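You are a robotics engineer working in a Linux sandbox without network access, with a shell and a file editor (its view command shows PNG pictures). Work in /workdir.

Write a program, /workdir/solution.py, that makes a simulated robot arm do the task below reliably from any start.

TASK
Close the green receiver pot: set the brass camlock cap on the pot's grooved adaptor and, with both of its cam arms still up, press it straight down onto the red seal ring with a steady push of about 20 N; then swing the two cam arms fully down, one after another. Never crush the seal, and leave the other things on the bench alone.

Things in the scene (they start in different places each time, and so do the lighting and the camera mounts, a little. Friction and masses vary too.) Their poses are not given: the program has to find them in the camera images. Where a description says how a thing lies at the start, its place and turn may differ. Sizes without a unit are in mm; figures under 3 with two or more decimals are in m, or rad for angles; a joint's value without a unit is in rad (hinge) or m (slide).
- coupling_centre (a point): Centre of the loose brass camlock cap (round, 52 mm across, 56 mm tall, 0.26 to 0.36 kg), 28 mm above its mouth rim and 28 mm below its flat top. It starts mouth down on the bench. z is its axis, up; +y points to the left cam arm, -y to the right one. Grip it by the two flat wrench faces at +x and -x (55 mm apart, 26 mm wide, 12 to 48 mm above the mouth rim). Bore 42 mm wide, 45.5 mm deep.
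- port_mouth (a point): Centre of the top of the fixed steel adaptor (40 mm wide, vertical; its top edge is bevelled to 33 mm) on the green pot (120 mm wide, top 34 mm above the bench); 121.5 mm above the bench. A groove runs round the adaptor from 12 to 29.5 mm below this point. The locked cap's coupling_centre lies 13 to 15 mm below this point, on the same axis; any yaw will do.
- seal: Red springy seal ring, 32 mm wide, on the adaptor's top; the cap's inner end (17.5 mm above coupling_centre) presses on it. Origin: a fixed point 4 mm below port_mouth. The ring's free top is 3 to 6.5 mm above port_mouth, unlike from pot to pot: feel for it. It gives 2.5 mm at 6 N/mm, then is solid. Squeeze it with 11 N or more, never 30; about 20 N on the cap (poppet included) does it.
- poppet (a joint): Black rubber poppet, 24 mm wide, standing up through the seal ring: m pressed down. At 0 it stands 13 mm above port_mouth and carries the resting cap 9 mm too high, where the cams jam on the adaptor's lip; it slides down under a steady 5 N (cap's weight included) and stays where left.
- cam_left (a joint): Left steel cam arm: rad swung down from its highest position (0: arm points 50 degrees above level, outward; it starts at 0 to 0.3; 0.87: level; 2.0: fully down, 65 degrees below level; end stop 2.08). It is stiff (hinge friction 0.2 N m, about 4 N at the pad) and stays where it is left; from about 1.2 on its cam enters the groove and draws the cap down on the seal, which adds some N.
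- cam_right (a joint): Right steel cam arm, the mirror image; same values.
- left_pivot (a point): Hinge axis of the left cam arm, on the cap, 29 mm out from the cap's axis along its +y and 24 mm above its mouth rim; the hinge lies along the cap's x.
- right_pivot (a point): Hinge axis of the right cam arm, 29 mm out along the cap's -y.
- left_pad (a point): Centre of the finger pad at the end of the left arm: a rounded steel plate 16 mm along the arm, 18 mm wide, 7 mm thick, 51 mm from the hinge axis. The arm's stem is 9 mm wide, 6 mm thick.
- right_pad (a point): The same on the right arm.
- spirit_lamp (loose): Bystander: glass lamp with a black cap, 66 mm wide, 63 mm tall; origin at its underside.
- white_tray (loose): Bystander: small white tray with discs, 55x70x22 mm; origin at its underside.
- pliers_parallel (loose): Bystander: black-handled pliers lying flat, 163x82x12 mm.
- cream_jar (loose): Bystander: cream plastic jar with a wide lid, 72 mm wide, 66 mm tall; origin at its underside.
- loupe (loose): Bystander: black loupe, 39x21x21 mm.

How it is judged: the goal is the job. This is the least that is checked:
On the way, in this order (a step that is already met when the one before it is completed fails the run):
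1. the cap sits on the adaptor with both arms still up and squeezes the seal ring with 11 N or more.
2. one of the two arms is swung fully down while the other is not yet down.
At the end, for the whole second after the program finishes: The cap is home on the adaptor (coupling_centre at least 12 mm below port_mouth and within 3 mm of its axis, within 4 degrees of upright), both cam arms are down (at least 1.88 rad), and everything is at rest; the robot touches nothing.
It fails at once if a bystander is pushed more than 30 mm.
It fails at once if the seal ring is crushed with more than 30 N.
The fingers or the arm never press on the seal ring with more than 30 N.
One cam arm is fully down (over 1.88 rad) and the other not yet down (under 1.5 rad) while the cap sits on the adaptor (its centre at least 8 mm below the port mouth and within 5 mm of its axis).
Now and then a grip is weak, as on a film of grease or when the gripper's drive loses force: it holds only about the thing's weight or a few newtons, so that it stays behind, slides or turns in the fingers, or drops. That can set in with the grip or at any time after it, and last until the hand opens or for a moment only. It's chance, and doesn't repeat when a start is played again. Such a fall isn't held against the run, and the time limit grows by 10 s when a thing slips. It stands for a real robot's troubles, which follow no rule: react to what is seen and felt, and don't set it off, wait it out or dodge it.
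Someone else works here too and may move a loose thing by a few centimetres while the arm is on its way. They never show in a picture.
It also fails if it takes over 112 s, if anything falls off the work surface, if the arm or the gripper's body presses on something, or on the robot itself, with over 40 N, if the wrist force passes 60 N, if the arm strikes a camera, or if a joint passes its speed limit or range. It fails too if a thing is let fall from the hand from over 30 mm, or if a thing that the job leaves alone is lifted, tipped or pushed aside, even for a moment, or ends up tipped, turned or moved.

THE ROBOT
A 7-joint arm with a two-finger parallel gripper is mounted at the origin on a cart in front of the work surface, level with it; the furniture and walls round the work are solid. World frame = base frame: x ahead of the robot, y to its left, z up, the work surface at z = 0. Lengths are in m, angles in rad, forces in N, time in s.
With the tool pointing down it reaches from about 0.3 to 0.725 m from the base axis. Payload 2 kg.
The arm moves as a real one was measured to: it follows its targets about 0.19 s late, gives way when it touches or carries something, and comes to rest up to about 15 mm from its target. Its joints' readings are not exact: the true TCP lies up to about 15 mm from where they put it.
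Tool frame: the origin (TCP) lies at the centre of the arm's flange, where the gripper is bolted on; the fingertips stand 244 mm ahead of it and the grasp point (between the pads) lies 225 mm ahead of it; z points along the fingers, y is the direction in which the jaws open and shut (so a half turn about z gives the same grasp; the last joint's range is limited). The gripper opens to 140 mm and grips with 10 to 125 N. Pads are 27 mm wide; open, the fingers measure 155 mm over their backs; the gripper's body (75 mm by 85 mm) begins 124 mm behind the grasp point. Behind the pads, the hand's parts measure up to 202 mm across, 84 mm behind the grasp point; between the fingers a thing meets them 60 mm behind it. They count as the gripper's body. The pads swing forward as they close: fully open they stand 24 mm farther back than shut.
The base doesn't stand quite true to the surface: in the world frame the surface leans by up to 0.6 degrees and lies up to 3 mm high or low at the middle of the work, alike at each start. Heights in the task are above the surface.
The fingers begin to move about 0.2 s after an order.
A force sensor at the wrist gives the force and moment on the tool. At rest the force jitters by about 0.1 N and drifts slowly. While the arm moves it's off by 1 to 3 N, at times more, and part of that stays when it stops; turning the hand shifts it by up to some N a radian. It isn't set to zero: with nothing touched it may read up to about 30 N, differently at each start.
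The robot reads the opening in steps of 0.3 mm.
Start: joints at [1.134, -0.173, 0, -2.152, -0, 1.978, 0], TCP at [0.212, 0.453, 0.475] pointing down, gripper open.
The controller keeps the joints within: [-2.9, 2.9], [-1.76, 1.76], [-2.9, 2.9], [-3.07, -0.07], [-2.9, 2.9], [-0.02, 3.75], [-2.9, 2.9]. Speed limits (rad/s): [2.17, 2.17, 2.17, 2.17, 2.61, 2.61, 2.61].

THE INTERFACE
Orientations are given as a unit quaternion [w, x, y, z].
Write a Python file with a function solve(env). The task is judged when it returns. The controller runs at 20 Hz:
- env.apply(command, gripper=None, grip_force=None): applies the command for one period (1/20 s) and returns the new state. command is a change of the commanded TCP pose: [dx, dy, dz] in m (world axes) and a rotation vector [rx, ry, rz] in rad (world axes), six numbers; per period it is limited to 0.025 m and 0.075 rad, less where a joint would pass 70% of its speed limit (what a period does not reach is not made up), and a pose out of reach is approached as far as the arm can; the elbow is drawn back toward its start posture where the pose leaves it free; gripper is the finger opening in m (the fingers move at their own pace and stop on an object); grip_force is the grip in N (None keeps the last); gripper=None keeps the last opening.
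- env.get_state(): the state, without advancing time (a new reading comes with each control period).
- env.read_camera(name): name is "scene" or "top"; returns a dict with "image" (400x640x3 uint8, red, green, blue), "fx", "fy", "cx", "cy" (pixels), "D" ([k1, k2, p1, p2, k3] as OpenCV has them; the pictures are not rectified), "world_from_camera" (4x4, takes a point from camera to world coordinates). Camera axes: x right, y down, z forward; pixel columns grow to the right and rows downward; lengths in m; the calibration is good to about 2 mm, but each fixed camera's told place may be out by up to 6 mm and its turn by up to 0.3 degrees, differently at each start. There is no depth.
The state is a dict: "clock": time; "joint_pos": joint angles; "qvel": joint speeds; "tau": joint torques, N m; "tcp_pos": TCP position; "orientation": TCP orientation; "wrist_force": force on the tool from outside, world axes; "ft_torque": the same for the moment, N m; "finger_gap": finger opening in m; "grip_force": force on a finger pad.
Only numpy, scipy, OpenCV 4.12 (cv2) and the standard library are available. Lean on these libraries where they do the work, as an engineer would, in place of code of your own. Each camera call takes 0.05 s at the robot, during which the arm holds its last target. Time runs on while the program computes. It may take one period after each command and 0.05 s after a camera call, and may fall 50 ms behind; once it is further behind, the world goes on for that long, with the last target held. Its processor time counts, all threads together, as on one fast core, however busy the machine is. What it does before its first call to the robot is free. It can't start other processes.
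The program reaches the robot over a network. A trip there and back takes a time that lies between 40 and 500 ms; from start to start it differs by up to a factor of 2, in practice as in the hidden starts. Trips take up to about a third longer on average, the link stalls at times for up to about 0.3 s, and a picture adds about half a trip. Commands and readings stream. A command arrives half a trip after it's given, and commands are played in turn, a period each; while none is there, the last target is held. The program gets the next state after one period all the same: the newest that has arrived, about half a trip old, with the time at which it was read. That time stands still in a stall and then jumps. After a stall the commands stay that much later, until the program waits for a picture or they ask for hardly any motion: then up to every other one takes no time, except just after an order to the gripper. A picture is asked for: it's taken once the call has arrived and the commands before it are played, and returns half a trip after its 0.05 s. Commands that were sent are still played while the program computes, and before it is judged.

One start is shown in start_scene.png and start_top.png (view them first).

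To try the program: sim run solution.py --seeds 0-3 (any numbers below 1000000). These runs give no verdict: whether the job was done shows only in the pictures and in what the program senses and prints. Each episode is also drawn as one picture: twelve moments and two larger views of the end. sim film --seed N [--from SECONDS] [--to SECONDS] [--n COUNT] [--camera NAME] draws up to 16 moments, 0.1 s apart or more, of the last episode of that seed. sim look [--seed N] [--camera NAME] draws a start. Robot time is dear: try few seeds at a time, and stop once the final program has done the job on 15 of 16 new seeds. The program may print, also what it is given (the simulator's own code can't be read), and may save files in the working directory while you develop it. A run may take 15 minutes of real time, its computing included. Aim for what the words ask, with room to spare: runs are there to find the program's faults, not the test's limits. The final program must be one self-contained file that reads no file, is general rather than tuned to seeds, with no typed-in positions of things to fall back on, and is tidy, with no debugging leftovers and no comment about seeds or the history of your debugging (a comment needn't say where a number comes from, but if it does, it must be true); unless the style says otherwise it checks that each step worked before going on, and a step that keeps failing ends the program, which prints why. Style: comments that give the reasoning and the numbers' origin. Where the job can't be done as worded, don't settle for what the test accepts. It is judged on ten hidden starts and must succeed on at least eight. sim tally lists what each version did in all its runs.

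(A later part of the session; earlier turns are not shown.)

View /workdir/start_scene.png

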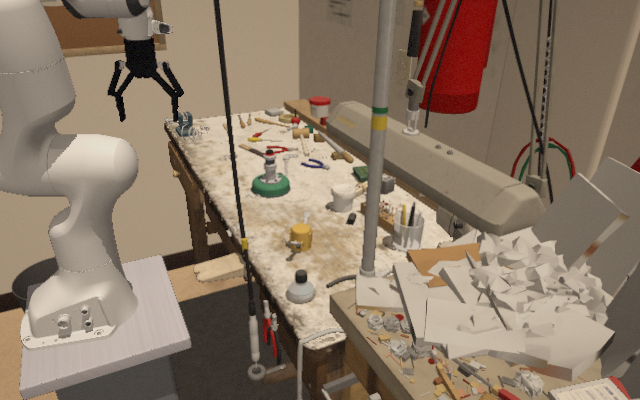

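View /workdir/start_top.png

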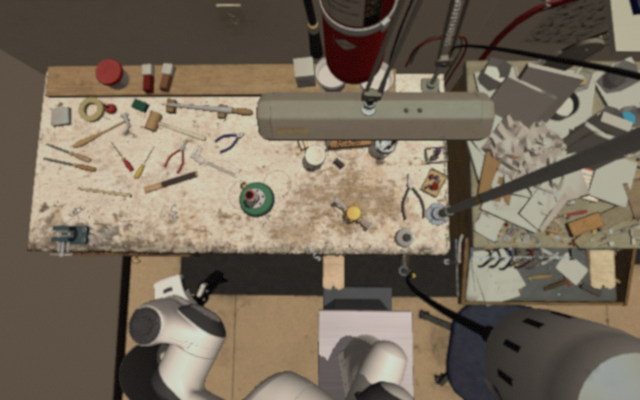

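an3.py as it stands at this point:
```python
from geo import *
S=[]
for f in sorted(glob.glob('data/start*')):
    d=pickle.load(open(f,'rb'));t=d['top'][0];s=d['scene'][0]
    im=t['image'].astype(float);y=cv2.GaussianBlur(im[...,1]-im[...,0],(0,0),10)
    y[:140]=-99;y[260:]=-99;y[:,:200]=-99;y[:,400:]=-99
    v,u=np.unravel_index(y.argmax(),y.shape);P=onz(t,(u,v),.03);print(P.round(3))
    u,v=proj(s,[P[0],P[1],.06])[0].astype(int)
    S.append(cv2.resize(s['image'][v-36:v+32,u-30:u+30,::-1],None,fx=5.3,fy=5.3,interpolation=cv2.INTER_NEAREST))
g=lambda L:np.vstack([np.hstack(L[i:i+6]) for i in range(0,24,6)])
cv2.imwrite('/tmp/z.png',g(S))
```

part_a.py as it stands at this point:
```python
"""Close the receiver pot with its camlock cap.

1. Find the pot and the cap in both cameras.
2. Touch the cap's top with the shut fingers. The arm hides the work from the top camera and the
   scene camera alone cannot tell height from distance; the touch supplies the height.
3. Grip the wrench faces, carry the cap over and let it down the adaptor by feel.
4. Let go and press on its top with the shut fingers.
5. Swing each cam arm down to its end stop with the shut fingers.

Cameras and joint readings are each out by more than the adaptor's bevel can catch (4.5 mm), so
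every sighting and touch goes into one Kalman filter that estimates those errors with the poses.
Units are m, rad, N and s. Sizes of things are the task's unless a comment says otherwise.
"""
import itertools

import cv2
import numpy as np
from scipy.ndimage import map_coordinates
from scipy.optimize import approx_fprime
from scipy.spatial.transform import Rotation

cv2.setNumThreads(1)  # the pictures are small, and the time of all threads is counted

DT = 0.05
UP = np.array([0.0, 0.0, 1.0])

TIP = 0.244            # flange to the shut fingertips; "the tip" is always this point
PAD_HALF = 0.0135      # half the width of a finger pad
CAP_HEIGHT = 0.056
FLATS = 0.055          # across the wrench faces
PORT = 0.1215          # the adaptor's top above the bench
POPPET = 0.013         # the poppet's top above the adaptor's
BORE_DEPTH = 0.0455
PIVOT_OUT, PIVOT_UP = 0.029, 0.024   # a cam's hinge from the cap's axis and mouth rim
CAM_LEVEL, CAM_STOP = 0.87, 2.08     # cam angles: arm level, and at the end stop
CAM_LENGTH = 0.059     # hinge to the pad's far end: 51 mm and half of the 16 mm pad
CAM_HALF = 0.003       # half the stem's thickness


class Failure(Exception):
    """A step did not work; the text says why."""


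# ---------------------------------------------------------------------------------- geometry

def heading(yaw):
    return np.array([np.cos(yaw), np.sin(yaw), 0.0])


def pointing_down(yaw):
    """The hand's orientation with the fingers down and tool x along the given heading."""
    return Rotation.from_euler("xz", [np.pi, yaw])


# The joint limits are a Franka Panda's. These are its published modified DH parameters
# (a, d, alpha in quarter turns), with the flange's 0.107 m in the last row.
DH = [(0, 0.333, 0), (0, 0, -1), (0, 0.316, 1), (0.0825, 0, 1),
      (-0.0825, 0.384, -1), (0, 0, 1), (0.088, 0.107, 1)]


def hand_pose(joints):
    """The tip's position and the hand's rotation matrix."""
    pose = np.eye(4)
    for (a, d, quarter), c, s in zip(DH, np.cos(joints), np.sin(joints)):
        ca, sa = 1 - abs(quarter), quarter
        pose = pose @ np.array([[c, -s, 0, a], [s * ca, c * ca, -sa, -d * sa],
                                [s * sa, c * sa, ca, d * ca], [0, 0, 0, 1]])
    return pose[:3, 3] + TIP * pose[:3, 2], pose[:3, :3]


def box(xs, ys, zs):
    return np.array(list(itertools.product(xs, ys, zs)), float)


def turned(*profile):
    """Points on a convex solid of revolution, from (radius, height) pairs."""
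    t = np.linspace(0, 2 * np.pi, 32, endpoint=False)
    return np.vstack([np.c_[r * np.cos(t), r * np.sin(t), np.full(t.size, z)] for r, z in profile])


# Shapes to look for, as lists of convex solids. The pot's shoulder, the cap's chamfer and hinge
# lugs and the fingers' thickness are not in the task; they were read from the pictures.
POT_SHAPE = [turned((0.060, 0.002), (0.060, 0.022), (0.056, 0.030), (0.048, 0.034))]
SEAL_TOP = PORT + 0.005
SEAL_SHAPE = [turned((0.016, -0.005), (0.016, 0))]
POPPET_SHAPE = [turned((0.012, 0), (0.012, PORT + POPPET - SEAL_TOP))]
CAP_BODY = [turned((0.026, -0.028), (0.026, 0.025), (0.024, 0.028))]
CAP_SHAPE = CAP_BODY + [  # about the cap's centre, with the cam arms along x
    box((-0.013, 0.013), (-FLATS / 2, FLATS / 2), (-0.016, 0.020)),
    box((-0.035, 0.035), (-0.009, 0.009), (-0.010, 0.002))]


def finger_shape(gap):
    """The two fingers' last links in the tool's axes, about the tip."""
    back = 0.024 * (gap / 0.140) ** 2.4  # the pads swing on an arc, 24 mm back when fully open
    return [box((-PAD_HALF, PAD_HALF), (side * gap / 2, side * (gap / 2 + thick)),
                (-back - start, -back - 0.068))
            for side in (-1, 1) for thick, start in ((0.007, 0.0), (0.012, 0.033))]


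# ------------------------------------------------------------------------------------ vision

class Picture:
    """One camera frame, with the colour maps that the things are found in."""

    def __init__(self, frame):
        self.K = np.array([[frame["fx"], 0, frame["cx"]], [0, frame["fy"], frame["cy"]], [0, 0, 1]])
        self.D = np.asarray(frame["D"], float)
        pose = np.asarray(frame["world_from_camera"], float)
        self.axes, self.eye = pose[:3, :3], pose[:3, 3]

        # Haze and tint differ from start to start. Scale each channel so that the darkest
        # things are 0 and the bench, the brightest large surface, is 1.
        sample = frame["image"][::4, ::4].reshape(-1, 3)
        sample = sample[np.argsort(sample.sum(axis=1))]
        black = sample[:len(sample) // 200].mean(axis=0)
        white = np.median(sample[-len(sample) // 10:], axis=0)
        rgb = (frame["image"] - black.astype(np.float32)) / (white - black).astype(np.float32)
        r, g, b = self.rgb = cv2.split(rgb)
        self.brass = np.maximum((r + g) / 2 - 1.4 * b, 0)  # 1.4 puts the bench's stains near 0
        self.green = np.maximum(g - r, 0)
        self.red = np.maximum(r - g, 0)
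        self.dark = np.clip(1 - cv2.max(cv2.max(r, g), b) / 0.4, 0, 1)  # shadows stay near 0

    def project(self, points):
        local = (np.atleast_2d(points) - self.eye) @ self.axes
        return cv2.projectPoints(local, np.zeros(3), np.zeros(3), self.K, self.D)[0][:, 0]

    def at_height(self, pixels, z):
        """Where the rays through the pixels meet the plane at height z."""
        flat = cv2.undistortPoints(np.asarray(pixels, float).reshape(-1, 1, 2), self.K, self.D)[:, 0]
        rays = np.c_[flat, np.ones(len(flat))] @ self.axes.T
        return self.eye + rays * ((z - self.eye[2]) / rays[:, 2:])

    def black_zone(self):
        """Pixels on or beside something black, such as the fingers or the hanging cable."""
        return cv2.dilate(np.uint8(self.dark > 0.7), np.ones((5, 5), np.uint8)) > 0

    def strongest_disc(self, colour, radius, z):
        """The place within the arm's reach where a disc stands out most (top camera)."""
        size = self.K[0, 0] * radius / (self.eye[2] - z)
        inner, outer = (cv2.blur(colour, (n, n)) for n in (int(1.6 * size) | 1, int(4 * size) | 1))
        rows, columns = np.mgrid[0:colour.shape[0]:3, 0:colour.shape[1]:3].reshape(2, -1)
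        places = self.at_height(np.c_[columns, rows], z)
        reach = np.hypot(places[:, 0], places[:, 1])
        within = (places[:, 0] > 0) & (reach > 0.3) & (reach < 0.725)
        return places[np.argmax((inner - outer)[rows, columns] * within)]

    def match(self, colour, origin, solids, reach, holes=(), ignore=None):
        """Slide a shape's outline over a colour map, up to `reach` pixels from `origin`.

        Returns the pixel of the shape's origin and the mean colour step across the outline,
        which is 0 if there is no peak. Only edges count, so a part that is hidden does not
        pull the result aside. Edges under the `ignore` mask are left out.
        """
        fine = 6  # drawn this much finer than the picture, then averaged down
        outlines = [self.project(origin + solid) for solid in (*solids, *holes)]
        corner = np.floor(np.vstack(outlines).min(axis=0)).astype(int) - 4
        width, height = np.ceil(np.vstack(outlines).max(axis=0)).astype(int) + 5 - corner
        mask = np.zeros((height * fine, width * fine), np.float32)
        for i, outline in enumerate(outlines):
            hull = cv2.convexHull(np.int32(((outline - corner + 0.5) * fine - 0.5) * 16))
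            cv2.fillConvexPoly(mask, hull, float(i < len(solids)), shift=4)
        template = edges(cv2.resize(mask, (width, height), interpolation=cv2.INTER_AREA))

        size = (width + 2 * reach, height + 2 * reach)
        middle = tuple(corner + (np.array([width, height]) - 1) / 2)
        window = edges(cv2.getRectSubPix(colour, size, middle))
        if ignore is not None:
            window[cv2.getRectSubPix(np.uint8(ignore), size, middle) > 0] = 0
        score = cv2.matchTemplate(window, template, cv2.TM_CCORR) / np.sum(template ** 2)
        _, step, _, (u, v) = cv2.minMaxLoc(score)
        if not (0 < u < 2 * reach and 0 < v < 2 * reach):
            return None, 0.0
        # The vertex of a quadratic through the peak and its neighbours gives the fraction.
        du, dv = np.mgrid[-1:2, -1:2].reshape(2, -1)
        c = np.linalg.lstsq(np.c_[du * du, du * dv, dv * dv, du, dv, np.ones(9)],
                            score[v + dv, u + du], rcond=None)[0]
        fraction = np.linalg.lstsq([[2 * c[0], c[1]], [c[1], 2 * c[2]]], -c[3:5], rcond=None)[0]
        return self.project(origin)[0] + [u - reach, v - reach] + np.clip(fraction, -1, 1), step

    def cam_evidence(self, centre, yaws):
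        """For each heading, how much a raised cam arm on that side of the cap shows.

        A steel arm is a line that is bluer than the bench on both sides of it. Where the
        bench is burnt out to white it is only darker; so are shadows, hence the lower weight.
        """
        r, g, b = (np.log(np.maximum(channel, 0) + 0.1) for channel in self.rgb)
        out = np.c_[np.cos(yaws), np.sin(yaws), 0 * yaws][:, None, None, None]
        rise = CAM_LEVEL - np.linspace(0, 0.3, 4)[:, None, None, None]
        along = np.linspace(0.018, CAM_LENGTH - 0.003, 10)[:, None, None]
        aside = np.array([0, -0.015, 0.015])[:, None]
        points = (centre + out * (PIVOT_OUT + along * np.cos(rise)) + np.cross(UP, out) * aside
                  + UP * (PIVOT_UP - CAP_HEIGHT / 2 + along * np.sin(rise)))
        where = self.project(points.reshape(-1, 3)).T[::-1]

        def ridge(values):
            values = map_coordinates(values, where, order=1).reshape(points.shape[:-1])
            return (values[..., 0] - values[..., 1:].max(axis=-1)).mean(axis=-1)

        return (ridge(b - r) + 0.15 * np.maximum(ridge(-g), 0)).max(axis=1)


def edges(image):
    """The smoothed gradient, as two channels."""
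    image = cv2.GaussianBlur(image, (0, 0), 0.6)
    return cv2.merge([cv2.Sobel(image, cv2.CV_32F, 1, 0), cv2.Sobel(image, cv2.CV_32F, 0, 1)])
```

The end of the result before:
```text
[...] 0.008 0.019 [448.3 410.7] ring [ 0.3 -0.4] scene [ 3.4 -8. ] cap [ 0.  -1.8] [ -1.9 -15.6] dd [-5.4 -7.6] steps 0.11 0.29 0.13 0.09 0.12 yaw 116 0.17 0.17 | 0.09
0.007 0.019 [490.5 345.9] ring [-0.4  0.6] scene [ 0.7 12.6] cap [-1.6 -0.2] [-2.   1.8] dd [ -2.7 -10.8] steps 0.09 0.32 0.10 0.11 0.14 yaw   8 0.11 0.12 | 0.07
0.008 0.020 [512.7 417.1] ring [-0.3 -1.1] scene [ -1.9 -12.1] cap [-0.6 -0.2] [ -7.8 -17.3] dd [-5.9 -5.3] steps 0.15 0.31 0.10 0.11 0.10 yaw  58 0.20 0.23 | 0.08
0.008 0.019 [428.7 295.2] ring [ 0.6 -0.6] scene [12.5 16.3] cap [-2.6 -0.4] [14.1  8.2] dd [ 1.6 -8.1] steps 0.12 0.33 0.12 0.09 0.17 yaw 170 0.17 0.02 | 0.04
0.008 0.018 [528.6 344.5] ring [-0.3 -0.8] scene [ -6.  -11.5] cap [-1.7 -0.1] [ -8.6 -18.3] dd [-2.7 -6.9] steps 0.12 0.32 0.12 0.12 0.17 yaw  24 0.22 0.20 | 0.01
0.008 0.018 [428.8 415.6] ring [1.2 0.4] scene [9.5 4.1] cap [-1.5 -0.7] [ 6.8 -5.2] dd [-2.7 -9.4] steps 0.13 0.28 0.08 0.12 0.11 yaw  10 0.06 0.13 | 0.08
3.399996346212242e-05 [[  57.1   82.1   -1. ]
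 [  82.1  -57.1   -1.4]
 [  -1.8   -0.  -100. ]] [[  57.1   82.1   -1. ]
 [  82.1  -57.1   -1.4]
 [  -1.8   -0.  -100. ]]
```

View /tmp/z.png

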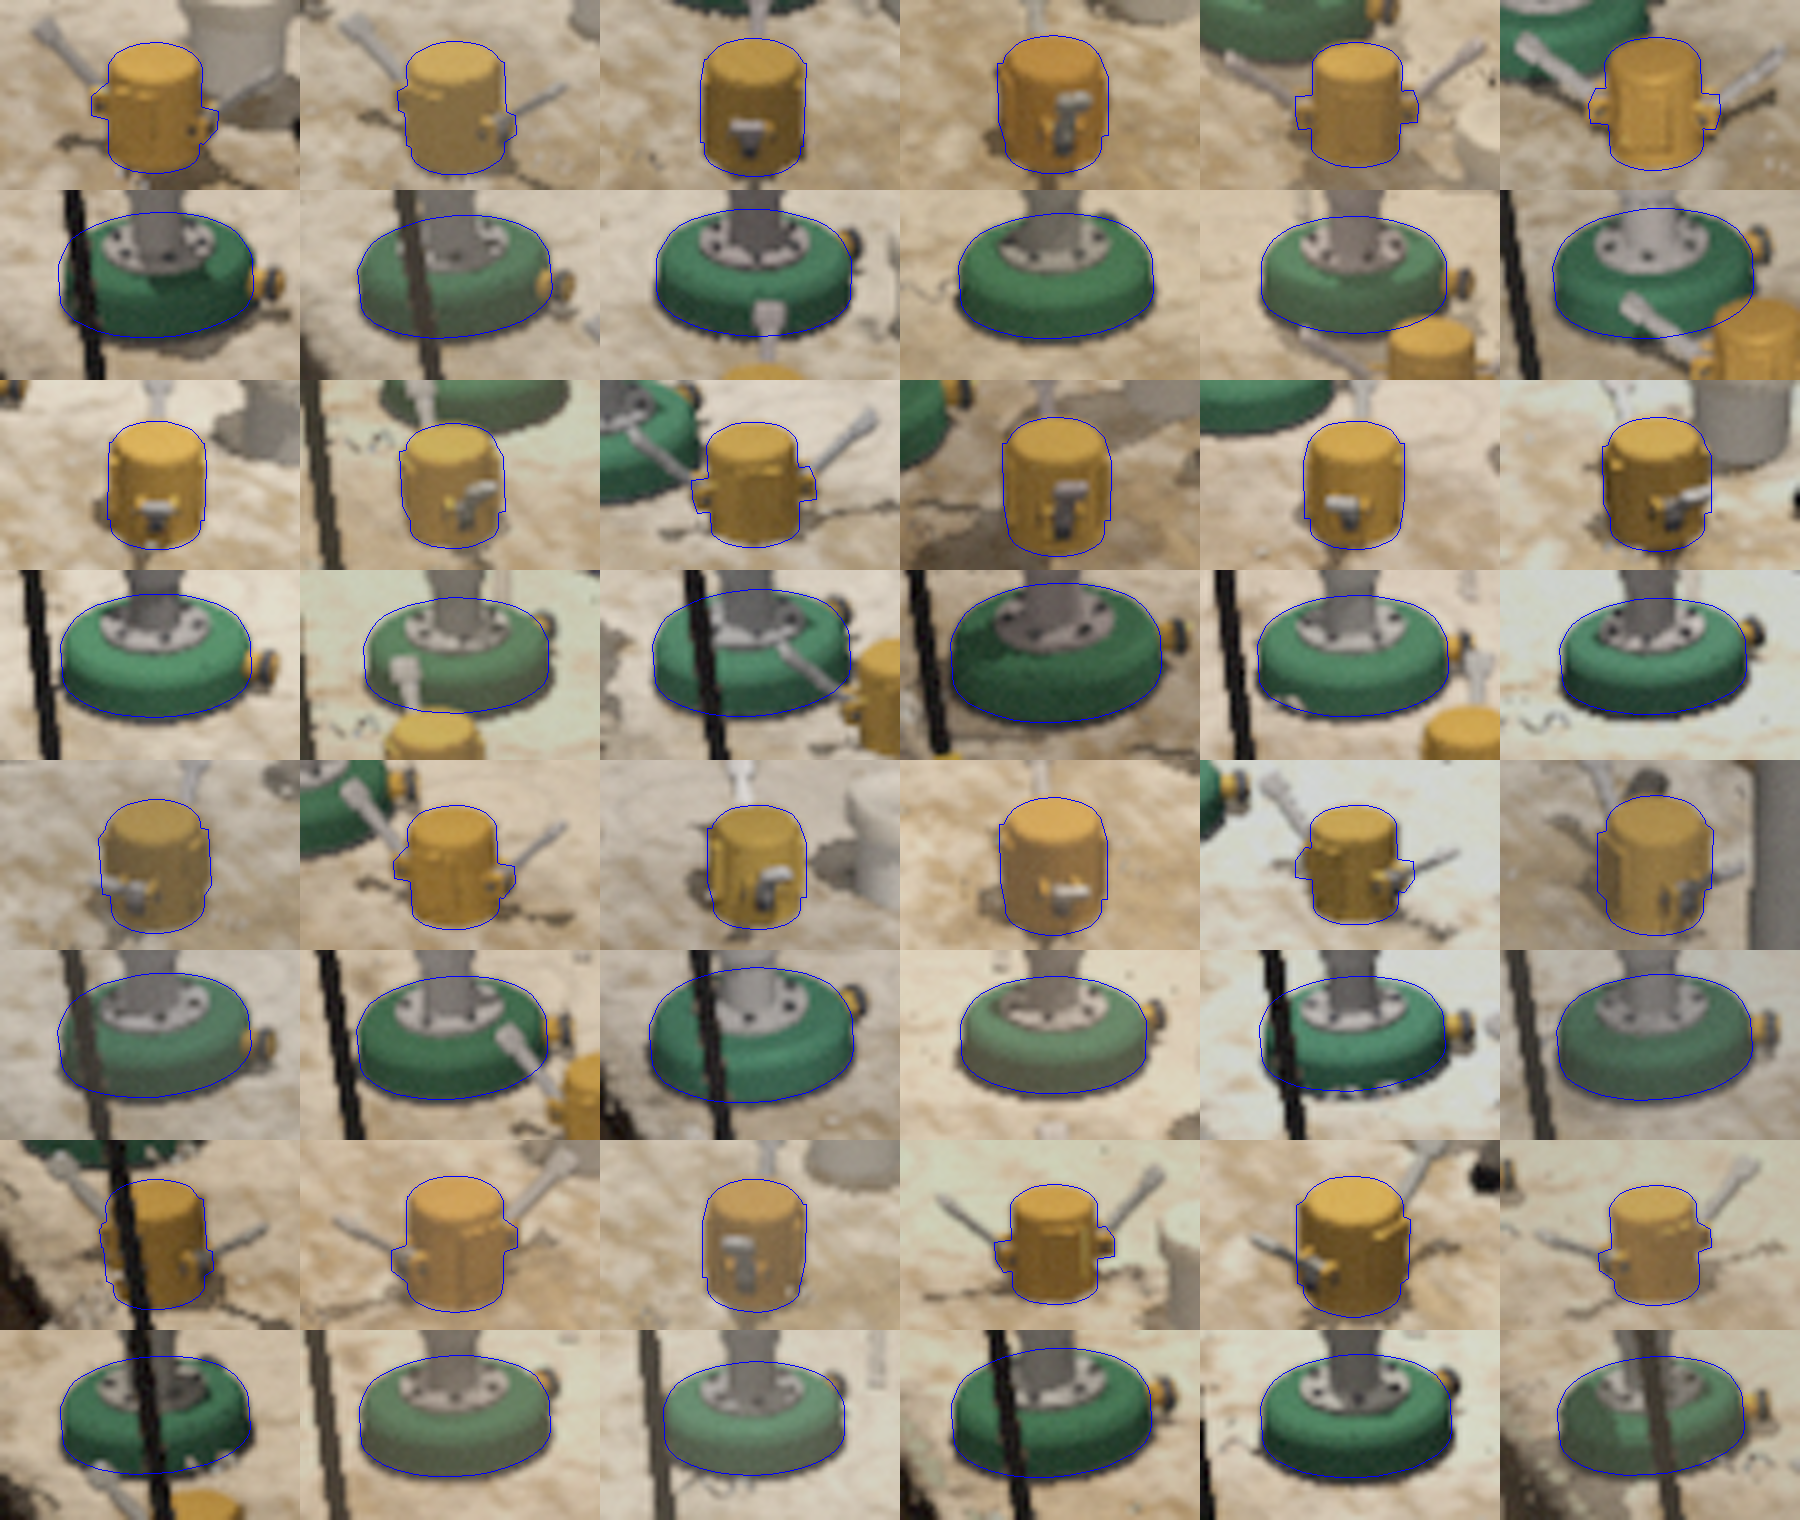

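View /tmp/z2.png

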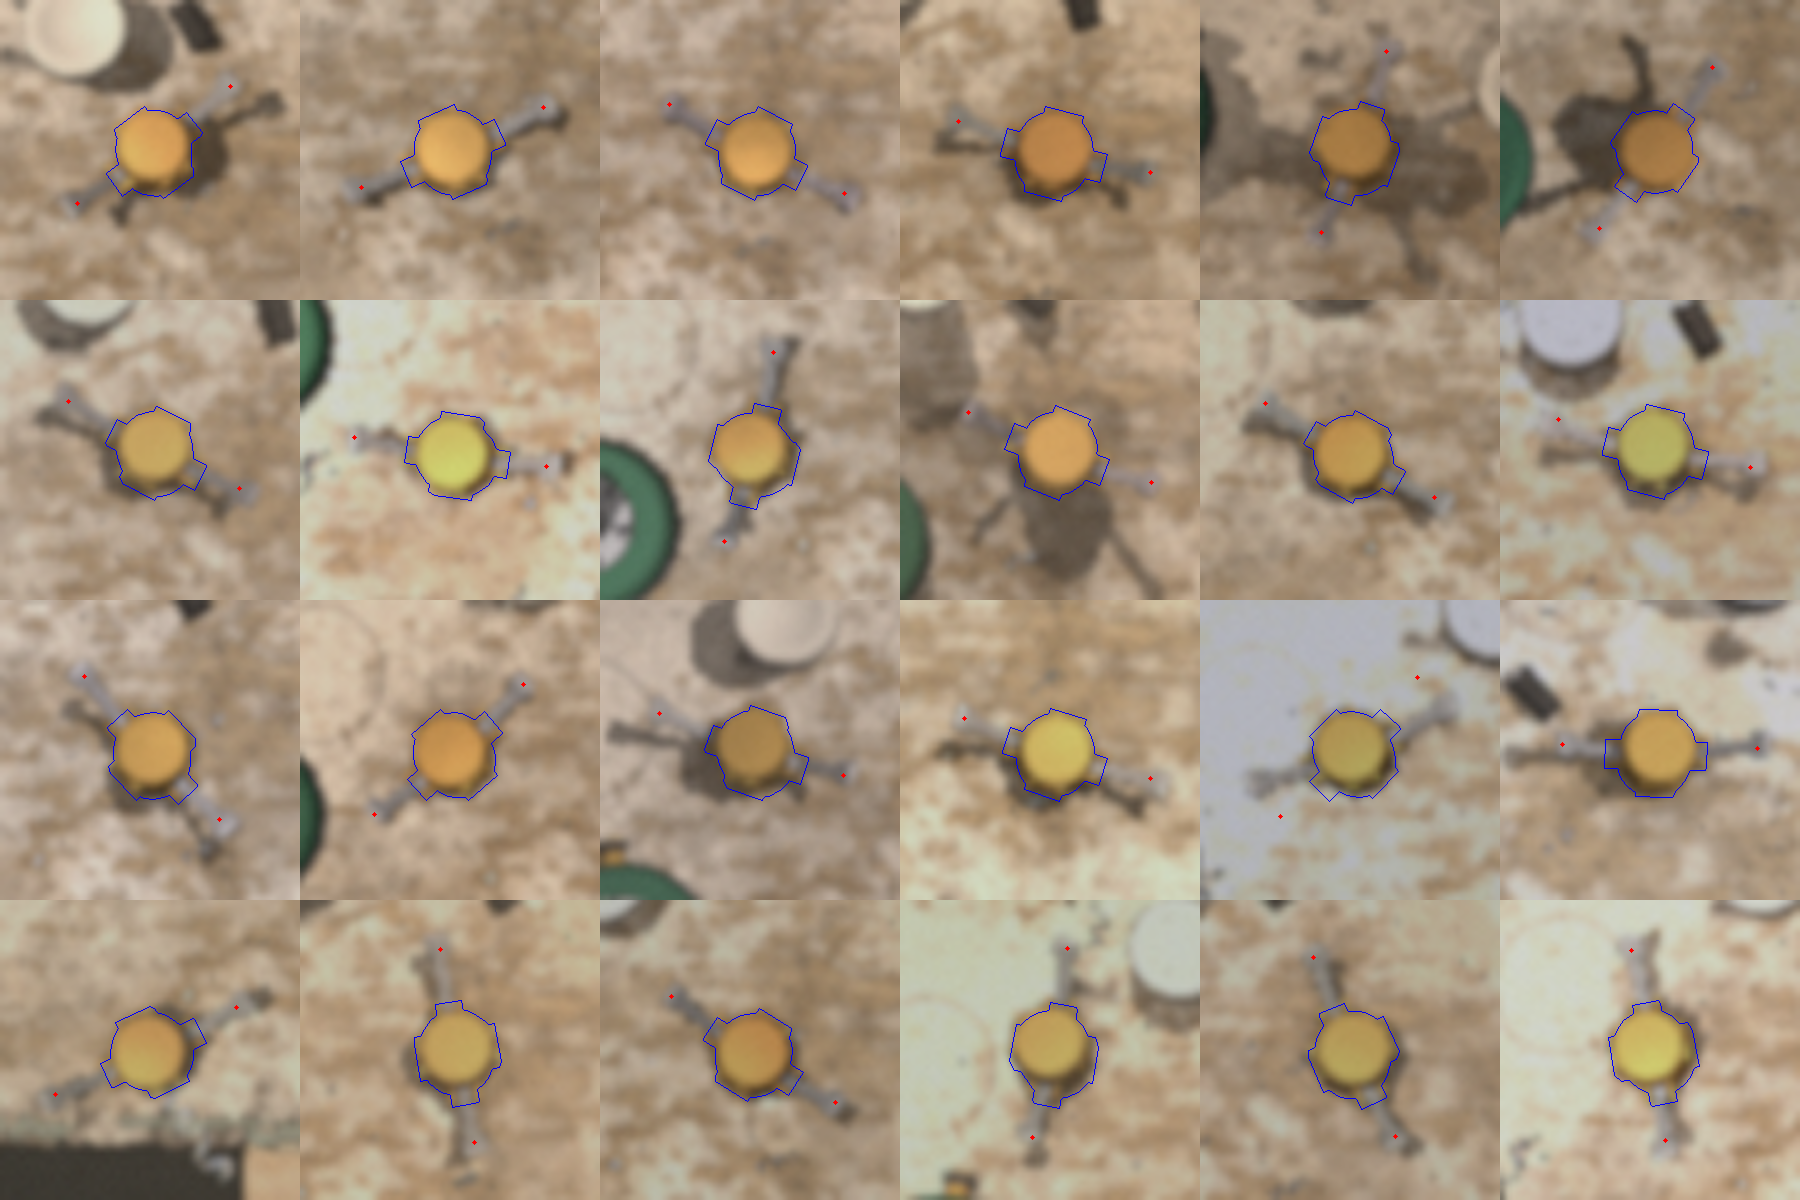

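```bash
cd /workdir; cat > t_fit.py <<'E'
from part_a import *
import part_a,pickle,glob
from scipy.optimize import minimize
np.set_printoptions(precision=1,suppress=True,linewidth=200)
D=[]
for f in sorted(glob.glob('data/start*')):
    d=pickle.load(open(f,'rb'));t=Picture(d['top'][0]);s=Picture(d['scene'][0])
    p=t.strongest_disc(t.green,.06,.03)*[1,1,0];uv,a=t.match(t.green,p,POT_SHAPE,10);p=t.at_height(uv,0)[0]
    uvr,b=t.match(t.red,p+UP*SEAL_TOP,SEAL_SHAPE,4,POPPET_SHAPE);pr=t.at_height(uvr,SEAL_TOP)[0]*[1,1,0]
    uvp,c=s.match(s.green,p,POT_SHAPE,14);ps=s.at_height(uvp,0)[0]
    q=t.strongest_disc(t.brass,.026,.056);uv,e=t.match(t.brass,q,[turned((.025,0))],6);q=t.at_height(uv,.056)[0]-UP*.028
    yaws=np.radians(np.arange(0,360,2.))
    uvs,g=s.match(s.brass,q,CAP_BODY,14,ignore=s.black_zone());qs=s.at_height(uvs,.028)[0]
    e1=t.cam_evidence(q,yaws).reshape(2,-1).sum(0);e2=s.cam_evidence(qs,yaws).reshape(2,-1).sum(0)
    yaw=yaws[(e1+e2).argmax()];i=(e1+e2).argmax();far=np.abs((np.arange(90)-i+45)%90-45)>10
    print(2*e1.argmax(),2*e2.argmax(),2*i,'%.2f %.2f | %.2f'%(e1[i],e2[i],(e1+e2)[far].max()))
    D.append((t,s,pr,ps,q,qs,yaw,s.black_zone()))
def pot(x): return [turned((x[0]/1e3,x[1]/1e3),(x[0]/1e3,x[2]/1e3),((x[0]-x[3]*.3)/1e3,(x[2]+.7*(x[4]-x[2]))/1e3),((x[0]-x[3])/1e3,x[4]/1e3))]
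def cost(x): return -np.mean([s.match(s.green,ps,pot(x),4)[1] for t,s,pr,ps,*_ in D])
r=minimize(lambda y:cost([y[0],3,y[1],y[2],y[3]]),[60,18,14,32],method='Powell',options=dict(xtol=.02,ftol=1e-4),bounds=[(55,63),(8,26),(3,30),(26,38)]);print(r.x,r.fun,cost([60,2,22,12,34]))
POT=pot([r.x[0],3,*r.x[1:]])
def cap(x): return [turned((x[0]/1e3,-x[1]/1e3),(x[0]/1e3,(x[1]-x[2])/1e3),((x[0]-x[2])/1e3,x[1]/1e3)),box((-.013,.013),(-x[4]/1e3,x[4]/1e3),(-.016,.02)),box((-x[3]/1e3,x[3]/1e3),(-.009,.009),(-.010,.002))]
def c2(x): return -np.mean([s.match(s.brass,qs,[Rotation.from_euler('z',yaw).apply(a) for a in cap(x)],4)[1] for t,s,pr,ps,q,qs,yaw,_ in D])
r=minimize(lambda y:c2([y[0],y[1],y[2],34,y[3]]),[26,28,2,27.5],method='Powell',options=dict(xtol=.02,ftol=1e-4),bounds=[(22,28),(25,30),(0,6),(22,29)]);print(r.x,r.fun,c2([26,28,2,34,27.5]))
CAP=cap([*r.x[:3],34,r.x[3]])
E=[]
for t,s,pr,ps,q,qs,yaw,bz in D:
    a=s.at_height(s.match(s.green,ps,POT,5)[0],0)[0]-pr
    b=s.at_height(s.match(s.brass,qs,[Rotation.from_euler('z',yaw).apply(a) for a in CAP],5,ignore=bz)[0],.028)[0]-q
    c=t.at_height(t.match(t.green,pr,POT,5)[0],0)[0]-pr
    E.append(np.r_[a[:2],b[:2],(b-a)[:2],c[:2]]*1e3)
E=np.array(E);print(E,E.mean(0),E.std(0))
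E
python3 t_fit.py
```

```text
126 130 126 0.33 0.11 | 0.03
114 124 114 0.45 0.16 | 0.03
62 64 64 0.37 0.74 | 0.04
74 70 70 0.21 0.92 | -0.02
162 172 162 0.33 0.12 | -0.03
144 152 148 0.22 0.13 | -0.09
64 62 62 0.27 0.73 | 0.07
82 74 80 0.18 0.22 | 0.02
166 166 166 0.38 0.15 | -0.02
70 68 70 0.39 0.83 | -0.01
62 64 64 0.29 0.86 | -0.00
78 68 68 -0.04 0.45 | 0.11
42 54 42 0.32 0.01 | 0.05
132 116 132 0.34 -0.02 | -0.01
74 68 72 0.22 0.72 | 0.04
72 70 72 0.28 0.44 | 0.01
20 144 20 0.07 -0.02 | 0.02
90 90 90 0.27 0.03 | -0.02
116 60 60 -0.01 0.47 | 0.35
8 4 8 0.23 0.11 | 0.05
56 58 58 0.40 0.53 | 0.07
170 174 170 0.19 0.09 | 0.03
24 28 24 0.40 0.11 | 0.10
10 8 8 0.18 0.07 | -0.07
[58.2 23.4 18.7 35.2] -0.13301269710063934 -0.12628110342969498
[23.9 26.3  0.6 25.2] -0.20237475509444872 -0.16919147005925575
[[ -7.5  11.9  -6.5   0.5   0.9 -11.4  -0.2   0.8]
 [  0.2  16.3   1.1   3.6   0.8 -12.7  -0.4   0.7]
 [ -3.6   1.7  -4.1  -4.9  -0.6  -6.5  -0.8   0.1]
 [  8.   -1.6   6.6 -14.4  -1.5 -12.8  -0.1   0.2]
 [  0.2  14.7   0.5   4.6   0.3 -10.2  -0.1   1.1]
 [  4.8   8.9   3.4   1.8  -1.4  -7.1  -1.8  -1.6]
 [  2.1  18.1   1.7   5.4  -0.3 -12.6   0.9   1. ]
 [ -3.3   4.4  -4.1  -5.   -0.8  -9.4   0.5   0.9]
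 [ -1.1   0.7  -1.4  -5.4  -0.3  -6.1  -0.5   0.5]
 [  3.2  -7.2   0.1 -15.3  -3.1  -8.1   0.4   0.2]
 [ -1.1   4.2  -3.9  -4.   -2.8  -8.2   0.2  -0.3]
 [ -2.7 -14.1  -5.3 -21.5  -2.6  -7.4   0.7   1.9]
 [  0.    1.2  -2.  -10.1  -2.1 -11.4   0.    0.3]
 [ 11.9  -0.1  11.3  -6.7  -0.6  -6.6  -0.9  -0.2]
 [ 10.4   2.8  11.   -3.8   0.6  -6.6  -0.4   0.1]
 [ -7.9   7.3  -9.1  -5.1  -1.2 -12.4   0.5   1. ]
 [ -6.  -12.2  -6.5 -21.5  -0.5  -9.3  -0.1   0.9]
 [  4.3  -2.1   2.5 -11.3  -1.7  -9.2  -0.2  -0. ]
 [  2.8  -8.   -1.5 -15.4  -4.3  -7.3  -0.2   1.7]
 [  1.2  11.6  -0.7   1.8  -1.8  -9.9   0.8   0.4]
 [ -2.2 -11.6  -5.7 -16.7  -3.5  -5.2   0.3   1.4]
 [ 11.8  16.1  12.    9.1   0.2  -7.   -0.5   0.5]
 [ -6.1 -11.6  -8.  -19.   -1.9  -7.4   0.5   1.1]
 [  8.6   3.7   7.2  -3.3  -1.4  -7.   -0.5  -0.1]] [ 1.2  2.3 -0.1 -6.5 -1.2 -8.8 -0.1  0.5] [5.7 9.5 6.  8.6 1.4 2.3 0.6 0.7]
```

```bash
cd /workdir; cat > t_fit2.py <<'E'
exec(open('t_fit.py').read().split('def pot(x)')[0].replace('    print(','    0 and print('))
def bill(s,P,w,z0,z1,k=8):
    d=P-s.eye;d[2]=0;d/=np.linalg.norm(d);a=np.cross(d,UP)
    X,Z=np.meshgrid(np.arange(-w*k,w*k)/k/1e3,np.arange(z1*k,z0*k,-1)/k/1e3)
    uv=s.project(P+X.reshape(-1,1)*a+Z.reshape(-1,1)*UP).reshape(*X.shape,2).astype(np.float32)
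    return cv2.remap(cv2.merge(s.rgb[::-1]),uv,None,cv2.INTER_CUBIC)
out=[];R=[]
for t,s,pr,ps,q,qs,yaw,bz in D:
    uv,st=s.match(s.red,ps+UP*SEAL_TOP,SEAL_SHAPE,4,POPPET_SHAPE)
    if uv is not None: R.append(np.r_[(s.at_height(uv,SEAL_TOP)[0]-ps)[:2]*1e3,st*100,np.degrees(np.arctan2(s.eye[2],np.linalg.norm((ps-s.eye)[:2])))])
print(np.array(R),np.median(R,0))
A=np.mean([bill(s,ps,70,-40,150,6) for t,s,pr,ps,q,qs,yaw,bz in D],0);B=np.mean([bill(s,qs*[1,1,0],70,-40,150,6) for t,s,pr,ps,q,qs,yaw,bz in D],0)
im=np.uint8(np.clip(np.hstack([A,B])*230,0,255)).copy()
for z in range(-30,150,10):
    for x in (0,780,1400): cv2.line(im,(x,(150-z)*6),(x+60,(150-z)*6),(255,0,0),1);cv2.putText(im,str(z),(x,(150-z)*6),0,.5,(0,0,0))
cv2.imwrite('/tmp/z.png',im)
E
python3 t_fit2.py
```

View /tmp/z.png

```text
[[ 1.7 -3.3 41.4 27. ]
 [ 0.8  0.1 27.7 26.2]
 [-0.8 -1.8 46.1 27.8]
 [-1.  -2.3 48.6 27. ]
 [-0.8 -2.4 36.7 25.8]
 [-0.6 -2.6 49.1 27.3]
 [ 1.6  2.8 44.8 27.5]
 [-1.4 -8.3 31.3 25.7]
 [-0.  -1.3 48.7 27. ]
 [-1.6 -4.3 43.  29. ]
 [-0.6 -2.3 55.8 26.7]
 [-3.1 -6.9 39.3 25.7]
 [ 1.3 -2.9 39.1 27.4]
 [-1.4 -2.2 52.1 27.5]
 [-0.3 -0.8 54.1 29. ]
 [ 0.1 -0.9 42.4 26.2]
 [ 0.8 -5.8 48.  25.6]
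 [ 0.1 -0.5 39.2 27.3]
 [-2.5 -5.7 22.5 25.7]
 [-0.1 -3.3 35.6 26.4]
 [-3.6 -6.2 36.8 26. ]
 [ 0.4  0.5 54.9 27.1]
 [-0.3 -0.6 47.6 27.7]
 [-0.4 -4.8 20.1 26.3]] [-0.4 -2.4 42.7 27. ]
```

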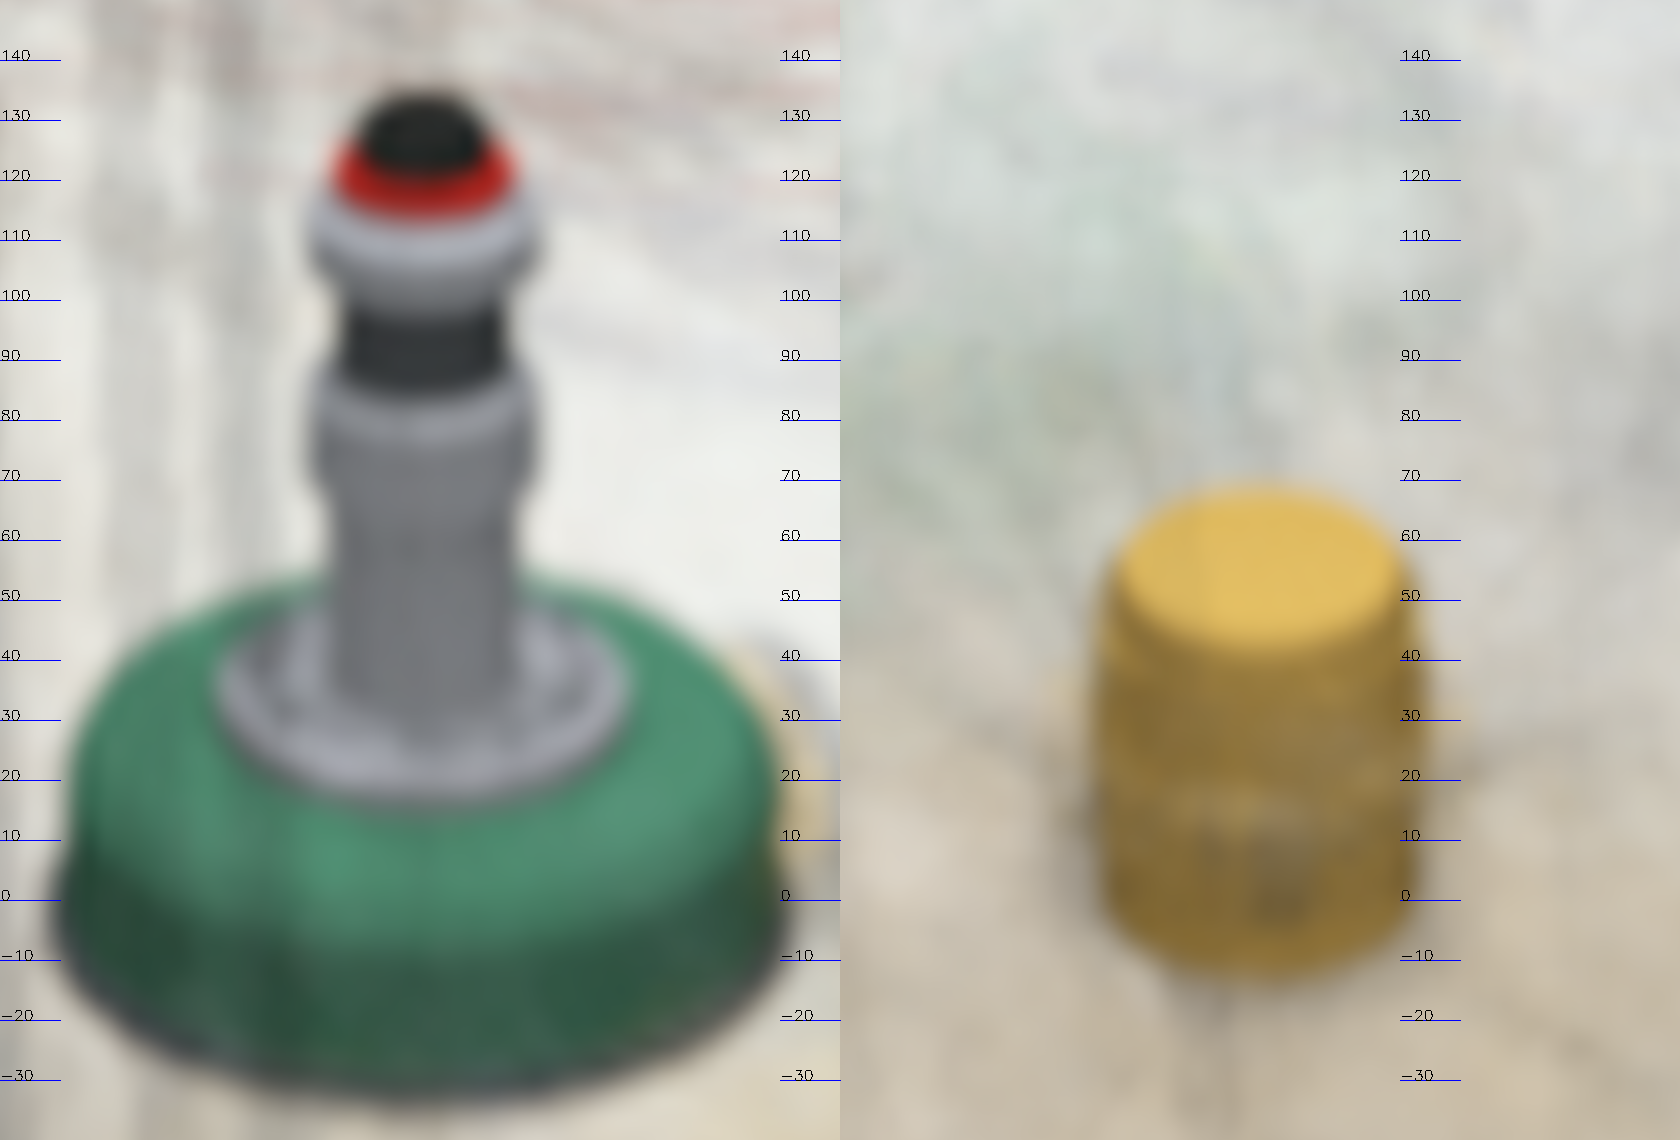

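```bash
cd /workdir; python3 - <<'E'
s=open('part_a.py').read()
a=s.index('# Shapes to look for');b=s.index('def finger_shape')
s=s[:a]+'''# Shapes to look for, as lists of convex solids. They were fitted to the colour maps' outlines
# in 24 starts; those of the pot and the cap lie about 2 mm inside the true edges.
POT_SHAPE = [turned((0.058, 0.0055), (0.058, 0.026), (0.0525, 0.034), (0.040, 0.0375))]
SEAL_TOP = PORT + 0.005
SEAL_SHAPE = [turned((0.016, -0.005), (0.016, 0))]
POPPET_SHAPE = [turned((0.012, 0), (0.012, PORT + POPPET - SEAL_TOP))]
CAP_TOP_SHAPE = [turned((0.024, 0))]
CAP_SHAPE = [turned((0.024, -0.0263), (0.024, 0.0263)),  # about the centre, cam arms along x
             box((-0.013, 0.013), (-0.025, 0.025), (-0.016, 0.020)),  # wrench faces
             box((-0.034, 0.034), (-0.009, 0.009), (-0.010, 0.002))]  # hinge lugs


'''+s[b:]
a=s.index('        def ridge(values)');b=s.index('def edges')
s=s[:a]+'''        def ridge(values):
            values = map_coordinates(values, where, order=1).reshape(points.shape[:-1])
            rise_over_sides = np.clip(values[..., 0] - values[..., 1:].max(axis=-1), -0.1, 0.25)
            return rise_over_sides.mean(axis=-1).max(axis=1).reshape(2,-1)

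        return ridge(b - r),ridge(-g)


'''+s[b:]
open('part_a.py','w').write(s)
E
cat > t_yaw.py <<'E'
from part_a import *
import pickle,glob
np.set_printoptions(precision=2,suppress=True,linewidth=200)
truth=[126,114,62,74,162,144,64,82,166,70,62,76,42,132,72,72,112,88,116,8,57,170,24,9]
F=[]
for f in sorted(glob.glob('data/start*')):
    d=pickle.load(open(f,'rb'));t=Picture(d['top'][0]);s=Picture(d['scene'][0])
    q=t.strongest_disc(t.brass,.026,.056);uv,e=t.match(t.brass,q,CAP_TOP_SHAPE,6);q=t.at_height(uv,.056)[0]-UP*.028
    yaws=np.radians(np.arange(0,360,2.))
    uvs,g=s.match(s.brass,q,CAP_SHAPE[:1],14,ignore=s.black_zone());qs=s.at_height(uvs,.028)[0]
    F.append((*t.cam_evidence(q,yaws),*s.cam_evidence(qs,yaws)))
for w1,w2,w3 in[(0,0,0),(.5,0,0),(1,0,0),(.5,.5,0),(1,.5,0),(.5,.3,.3),(1,.5,.5),(1,1,1),(.5,.5,.5),(.5,1,.5)]:
    er=[];mg=[]
    for (a,b,c,d),tr in zip(F,truth):
        P=lambda x:np.maximum(x,0)
        sc=P(a).sum(0)+w1*2*P(b).min(0)+w2*P(c).sum(0)+w3*2*P(d).min(0)
        e=(np.arange(90)*2-tr+90)%180-90;er.append(e[sc.argmax()]);mg.append(sc[abs(e)>14].max()/sc[abs(e)<=8].max())
    print(w1,w2,w3,np.array(er),np.sort(mg)[-4:])
log,pics=pickle.load(open(glob.glob('data/p2*')[0],'rb'))
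bg=Picture(pics[0][0]).black_zone();o=[]
for a,b,st in pics[1:]:
    s=Picture(a);p,R=hand_pose(st['joint_pos']);sh=[x@R.T for x in finger_shape(st['finger_gap'])]
    uv,k=s.match(s.dark,p,sh,12,ignore=bg);print(uv-s.project(p)[0],k)
    c0=uv.astype(int)-[30,40];im=cv2.resize(a['image'][c0[1]:c0[1]+55,c0[0]:c0[0]+60,::-1],None,fx=8,fy=8,interpolation=cv2.INTER_CUBIC)
    for x in sh: cv2.polylines(im,[cv2.convexHull(np.int32((s.project(p+x)+uv-s.project(p)[0]-c0+.5)*8))],1,(0,0,255))
    o.append(im)
o.append(cv2.resize(np.uint8(s.dark[c0[1]:c0[1]+55,c0[0]:c0[0]+60,None]*[255,255,255]),None,fx=8,fy=8))
cv2.imwrite('/tmp/z.png',np.vstack([np.hstack(o[:4]),np.hstack(o[4:])]))
for i in (0,-1):
    t=Picture(pics[i][1]);s=Picture(pics[i][0]);uvs,g=s.match(s.brass,np.array([.567,.1,.028]),CAP_SHAPE[:1],20,ignore=s.black_zone());qs=s.at_height(uvs,.028)[0]
    print(qs*1e3,s.cam_evidence(qs,yaws)[0].sum(0).argmax()*2,t.cam_evidence(qs+[.0065,0,0],yaws)[0].sum(0).argmax()*2)
E
python3 t_yaw.py
```

View /tmp/z.png

```text
0 0 0 [  0   0   0   0   0  -2   0   2   0   0   0   2   0   0   2   0 -58   0   0   0   1   0   0  -1] [0.31 0.39 0.4  1.21]
0.5 0 0 [ 0  0  0  0  0 -2  0  0 -2  0  0  2  0 -2  2  0 -4  4  0  2 -1  0  0  1] [0.3  0.31 0.33 0.39]
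1 0 0 [ 0  0  0  0  0 -2  0 -2 -2 -2  0  2  0 -2  8  0 -4  4  0  2 -1  0  0  1] [0.35 0.36 0.39 0.65]
0.5 0.5 0 [ 0  0  0  0  0 -2  0  0 -2  0  0 -2  0 -2  0  0 -4  4  0  0 -1  0  0  1] [0.25 0.27 0.32 0.34]
1 0.5 0 [ 0  0  0  0  0 -2  0 -2 -2 -2  0 -2  0 -2  0  0 -4  4  0  2 -1  0  0  1] [0.28 0.34 0.37 0.43]
0.5 0.3 0.3 [ 0  0  0  0  0 -2  0  0 -2 -2  0  4  0 -2  0  0 -4  2  0  2 -1  0  0  1] [0.27 0.29 0.31 0.35]
1 0.5 0.5 [ 0  0  0  0  0 -2  0 -2 -2 -2  0  4  0 -2  0  0 -4  4  0  2 -1  0  2  1] [0.32 0.34 0.35 0.43]
1 1 1 [ 0  0  0  0 -2 -2  0 -2 -2 -2 -2  4  0 -2  0  0 -4  4  0  2 -1 -6  2  1] [0.34 0.44 0.47 0.48]
0.5 0.5 0.5 [ 0  0  0  0 -2 -2  0  0 -2 -2  0  4  0 -2  0  0 -4  2  0  0 -1  0  2  1] [0.29 0.32 0.36 0.36]
0.5 1 0.5 [ 0  0  0  0 -2 -2  0 -2 -2 -2  0 -2  0 -2  0  0 -4  2  0  0 -1  0  2  1] [0.36 0.37 0.43 0.54]
[-4.76 -2.97] 0.6518252491950989
[-4.9  -2.71] 0.6612285375595093
[-4.66 -2.67] 0.6763877868652344
[-4.07 -1.25] 0.6713510751724243
[-4.49 -1.81] 0.6199716329574585
[-4.32 -2.1 ] 0.63575279712677
[-4.12 -2.14] 0.6426075100898743
[561.28 100.15  28.  ] 128 126
[577.7   91.01  28.  ] 122 128
```

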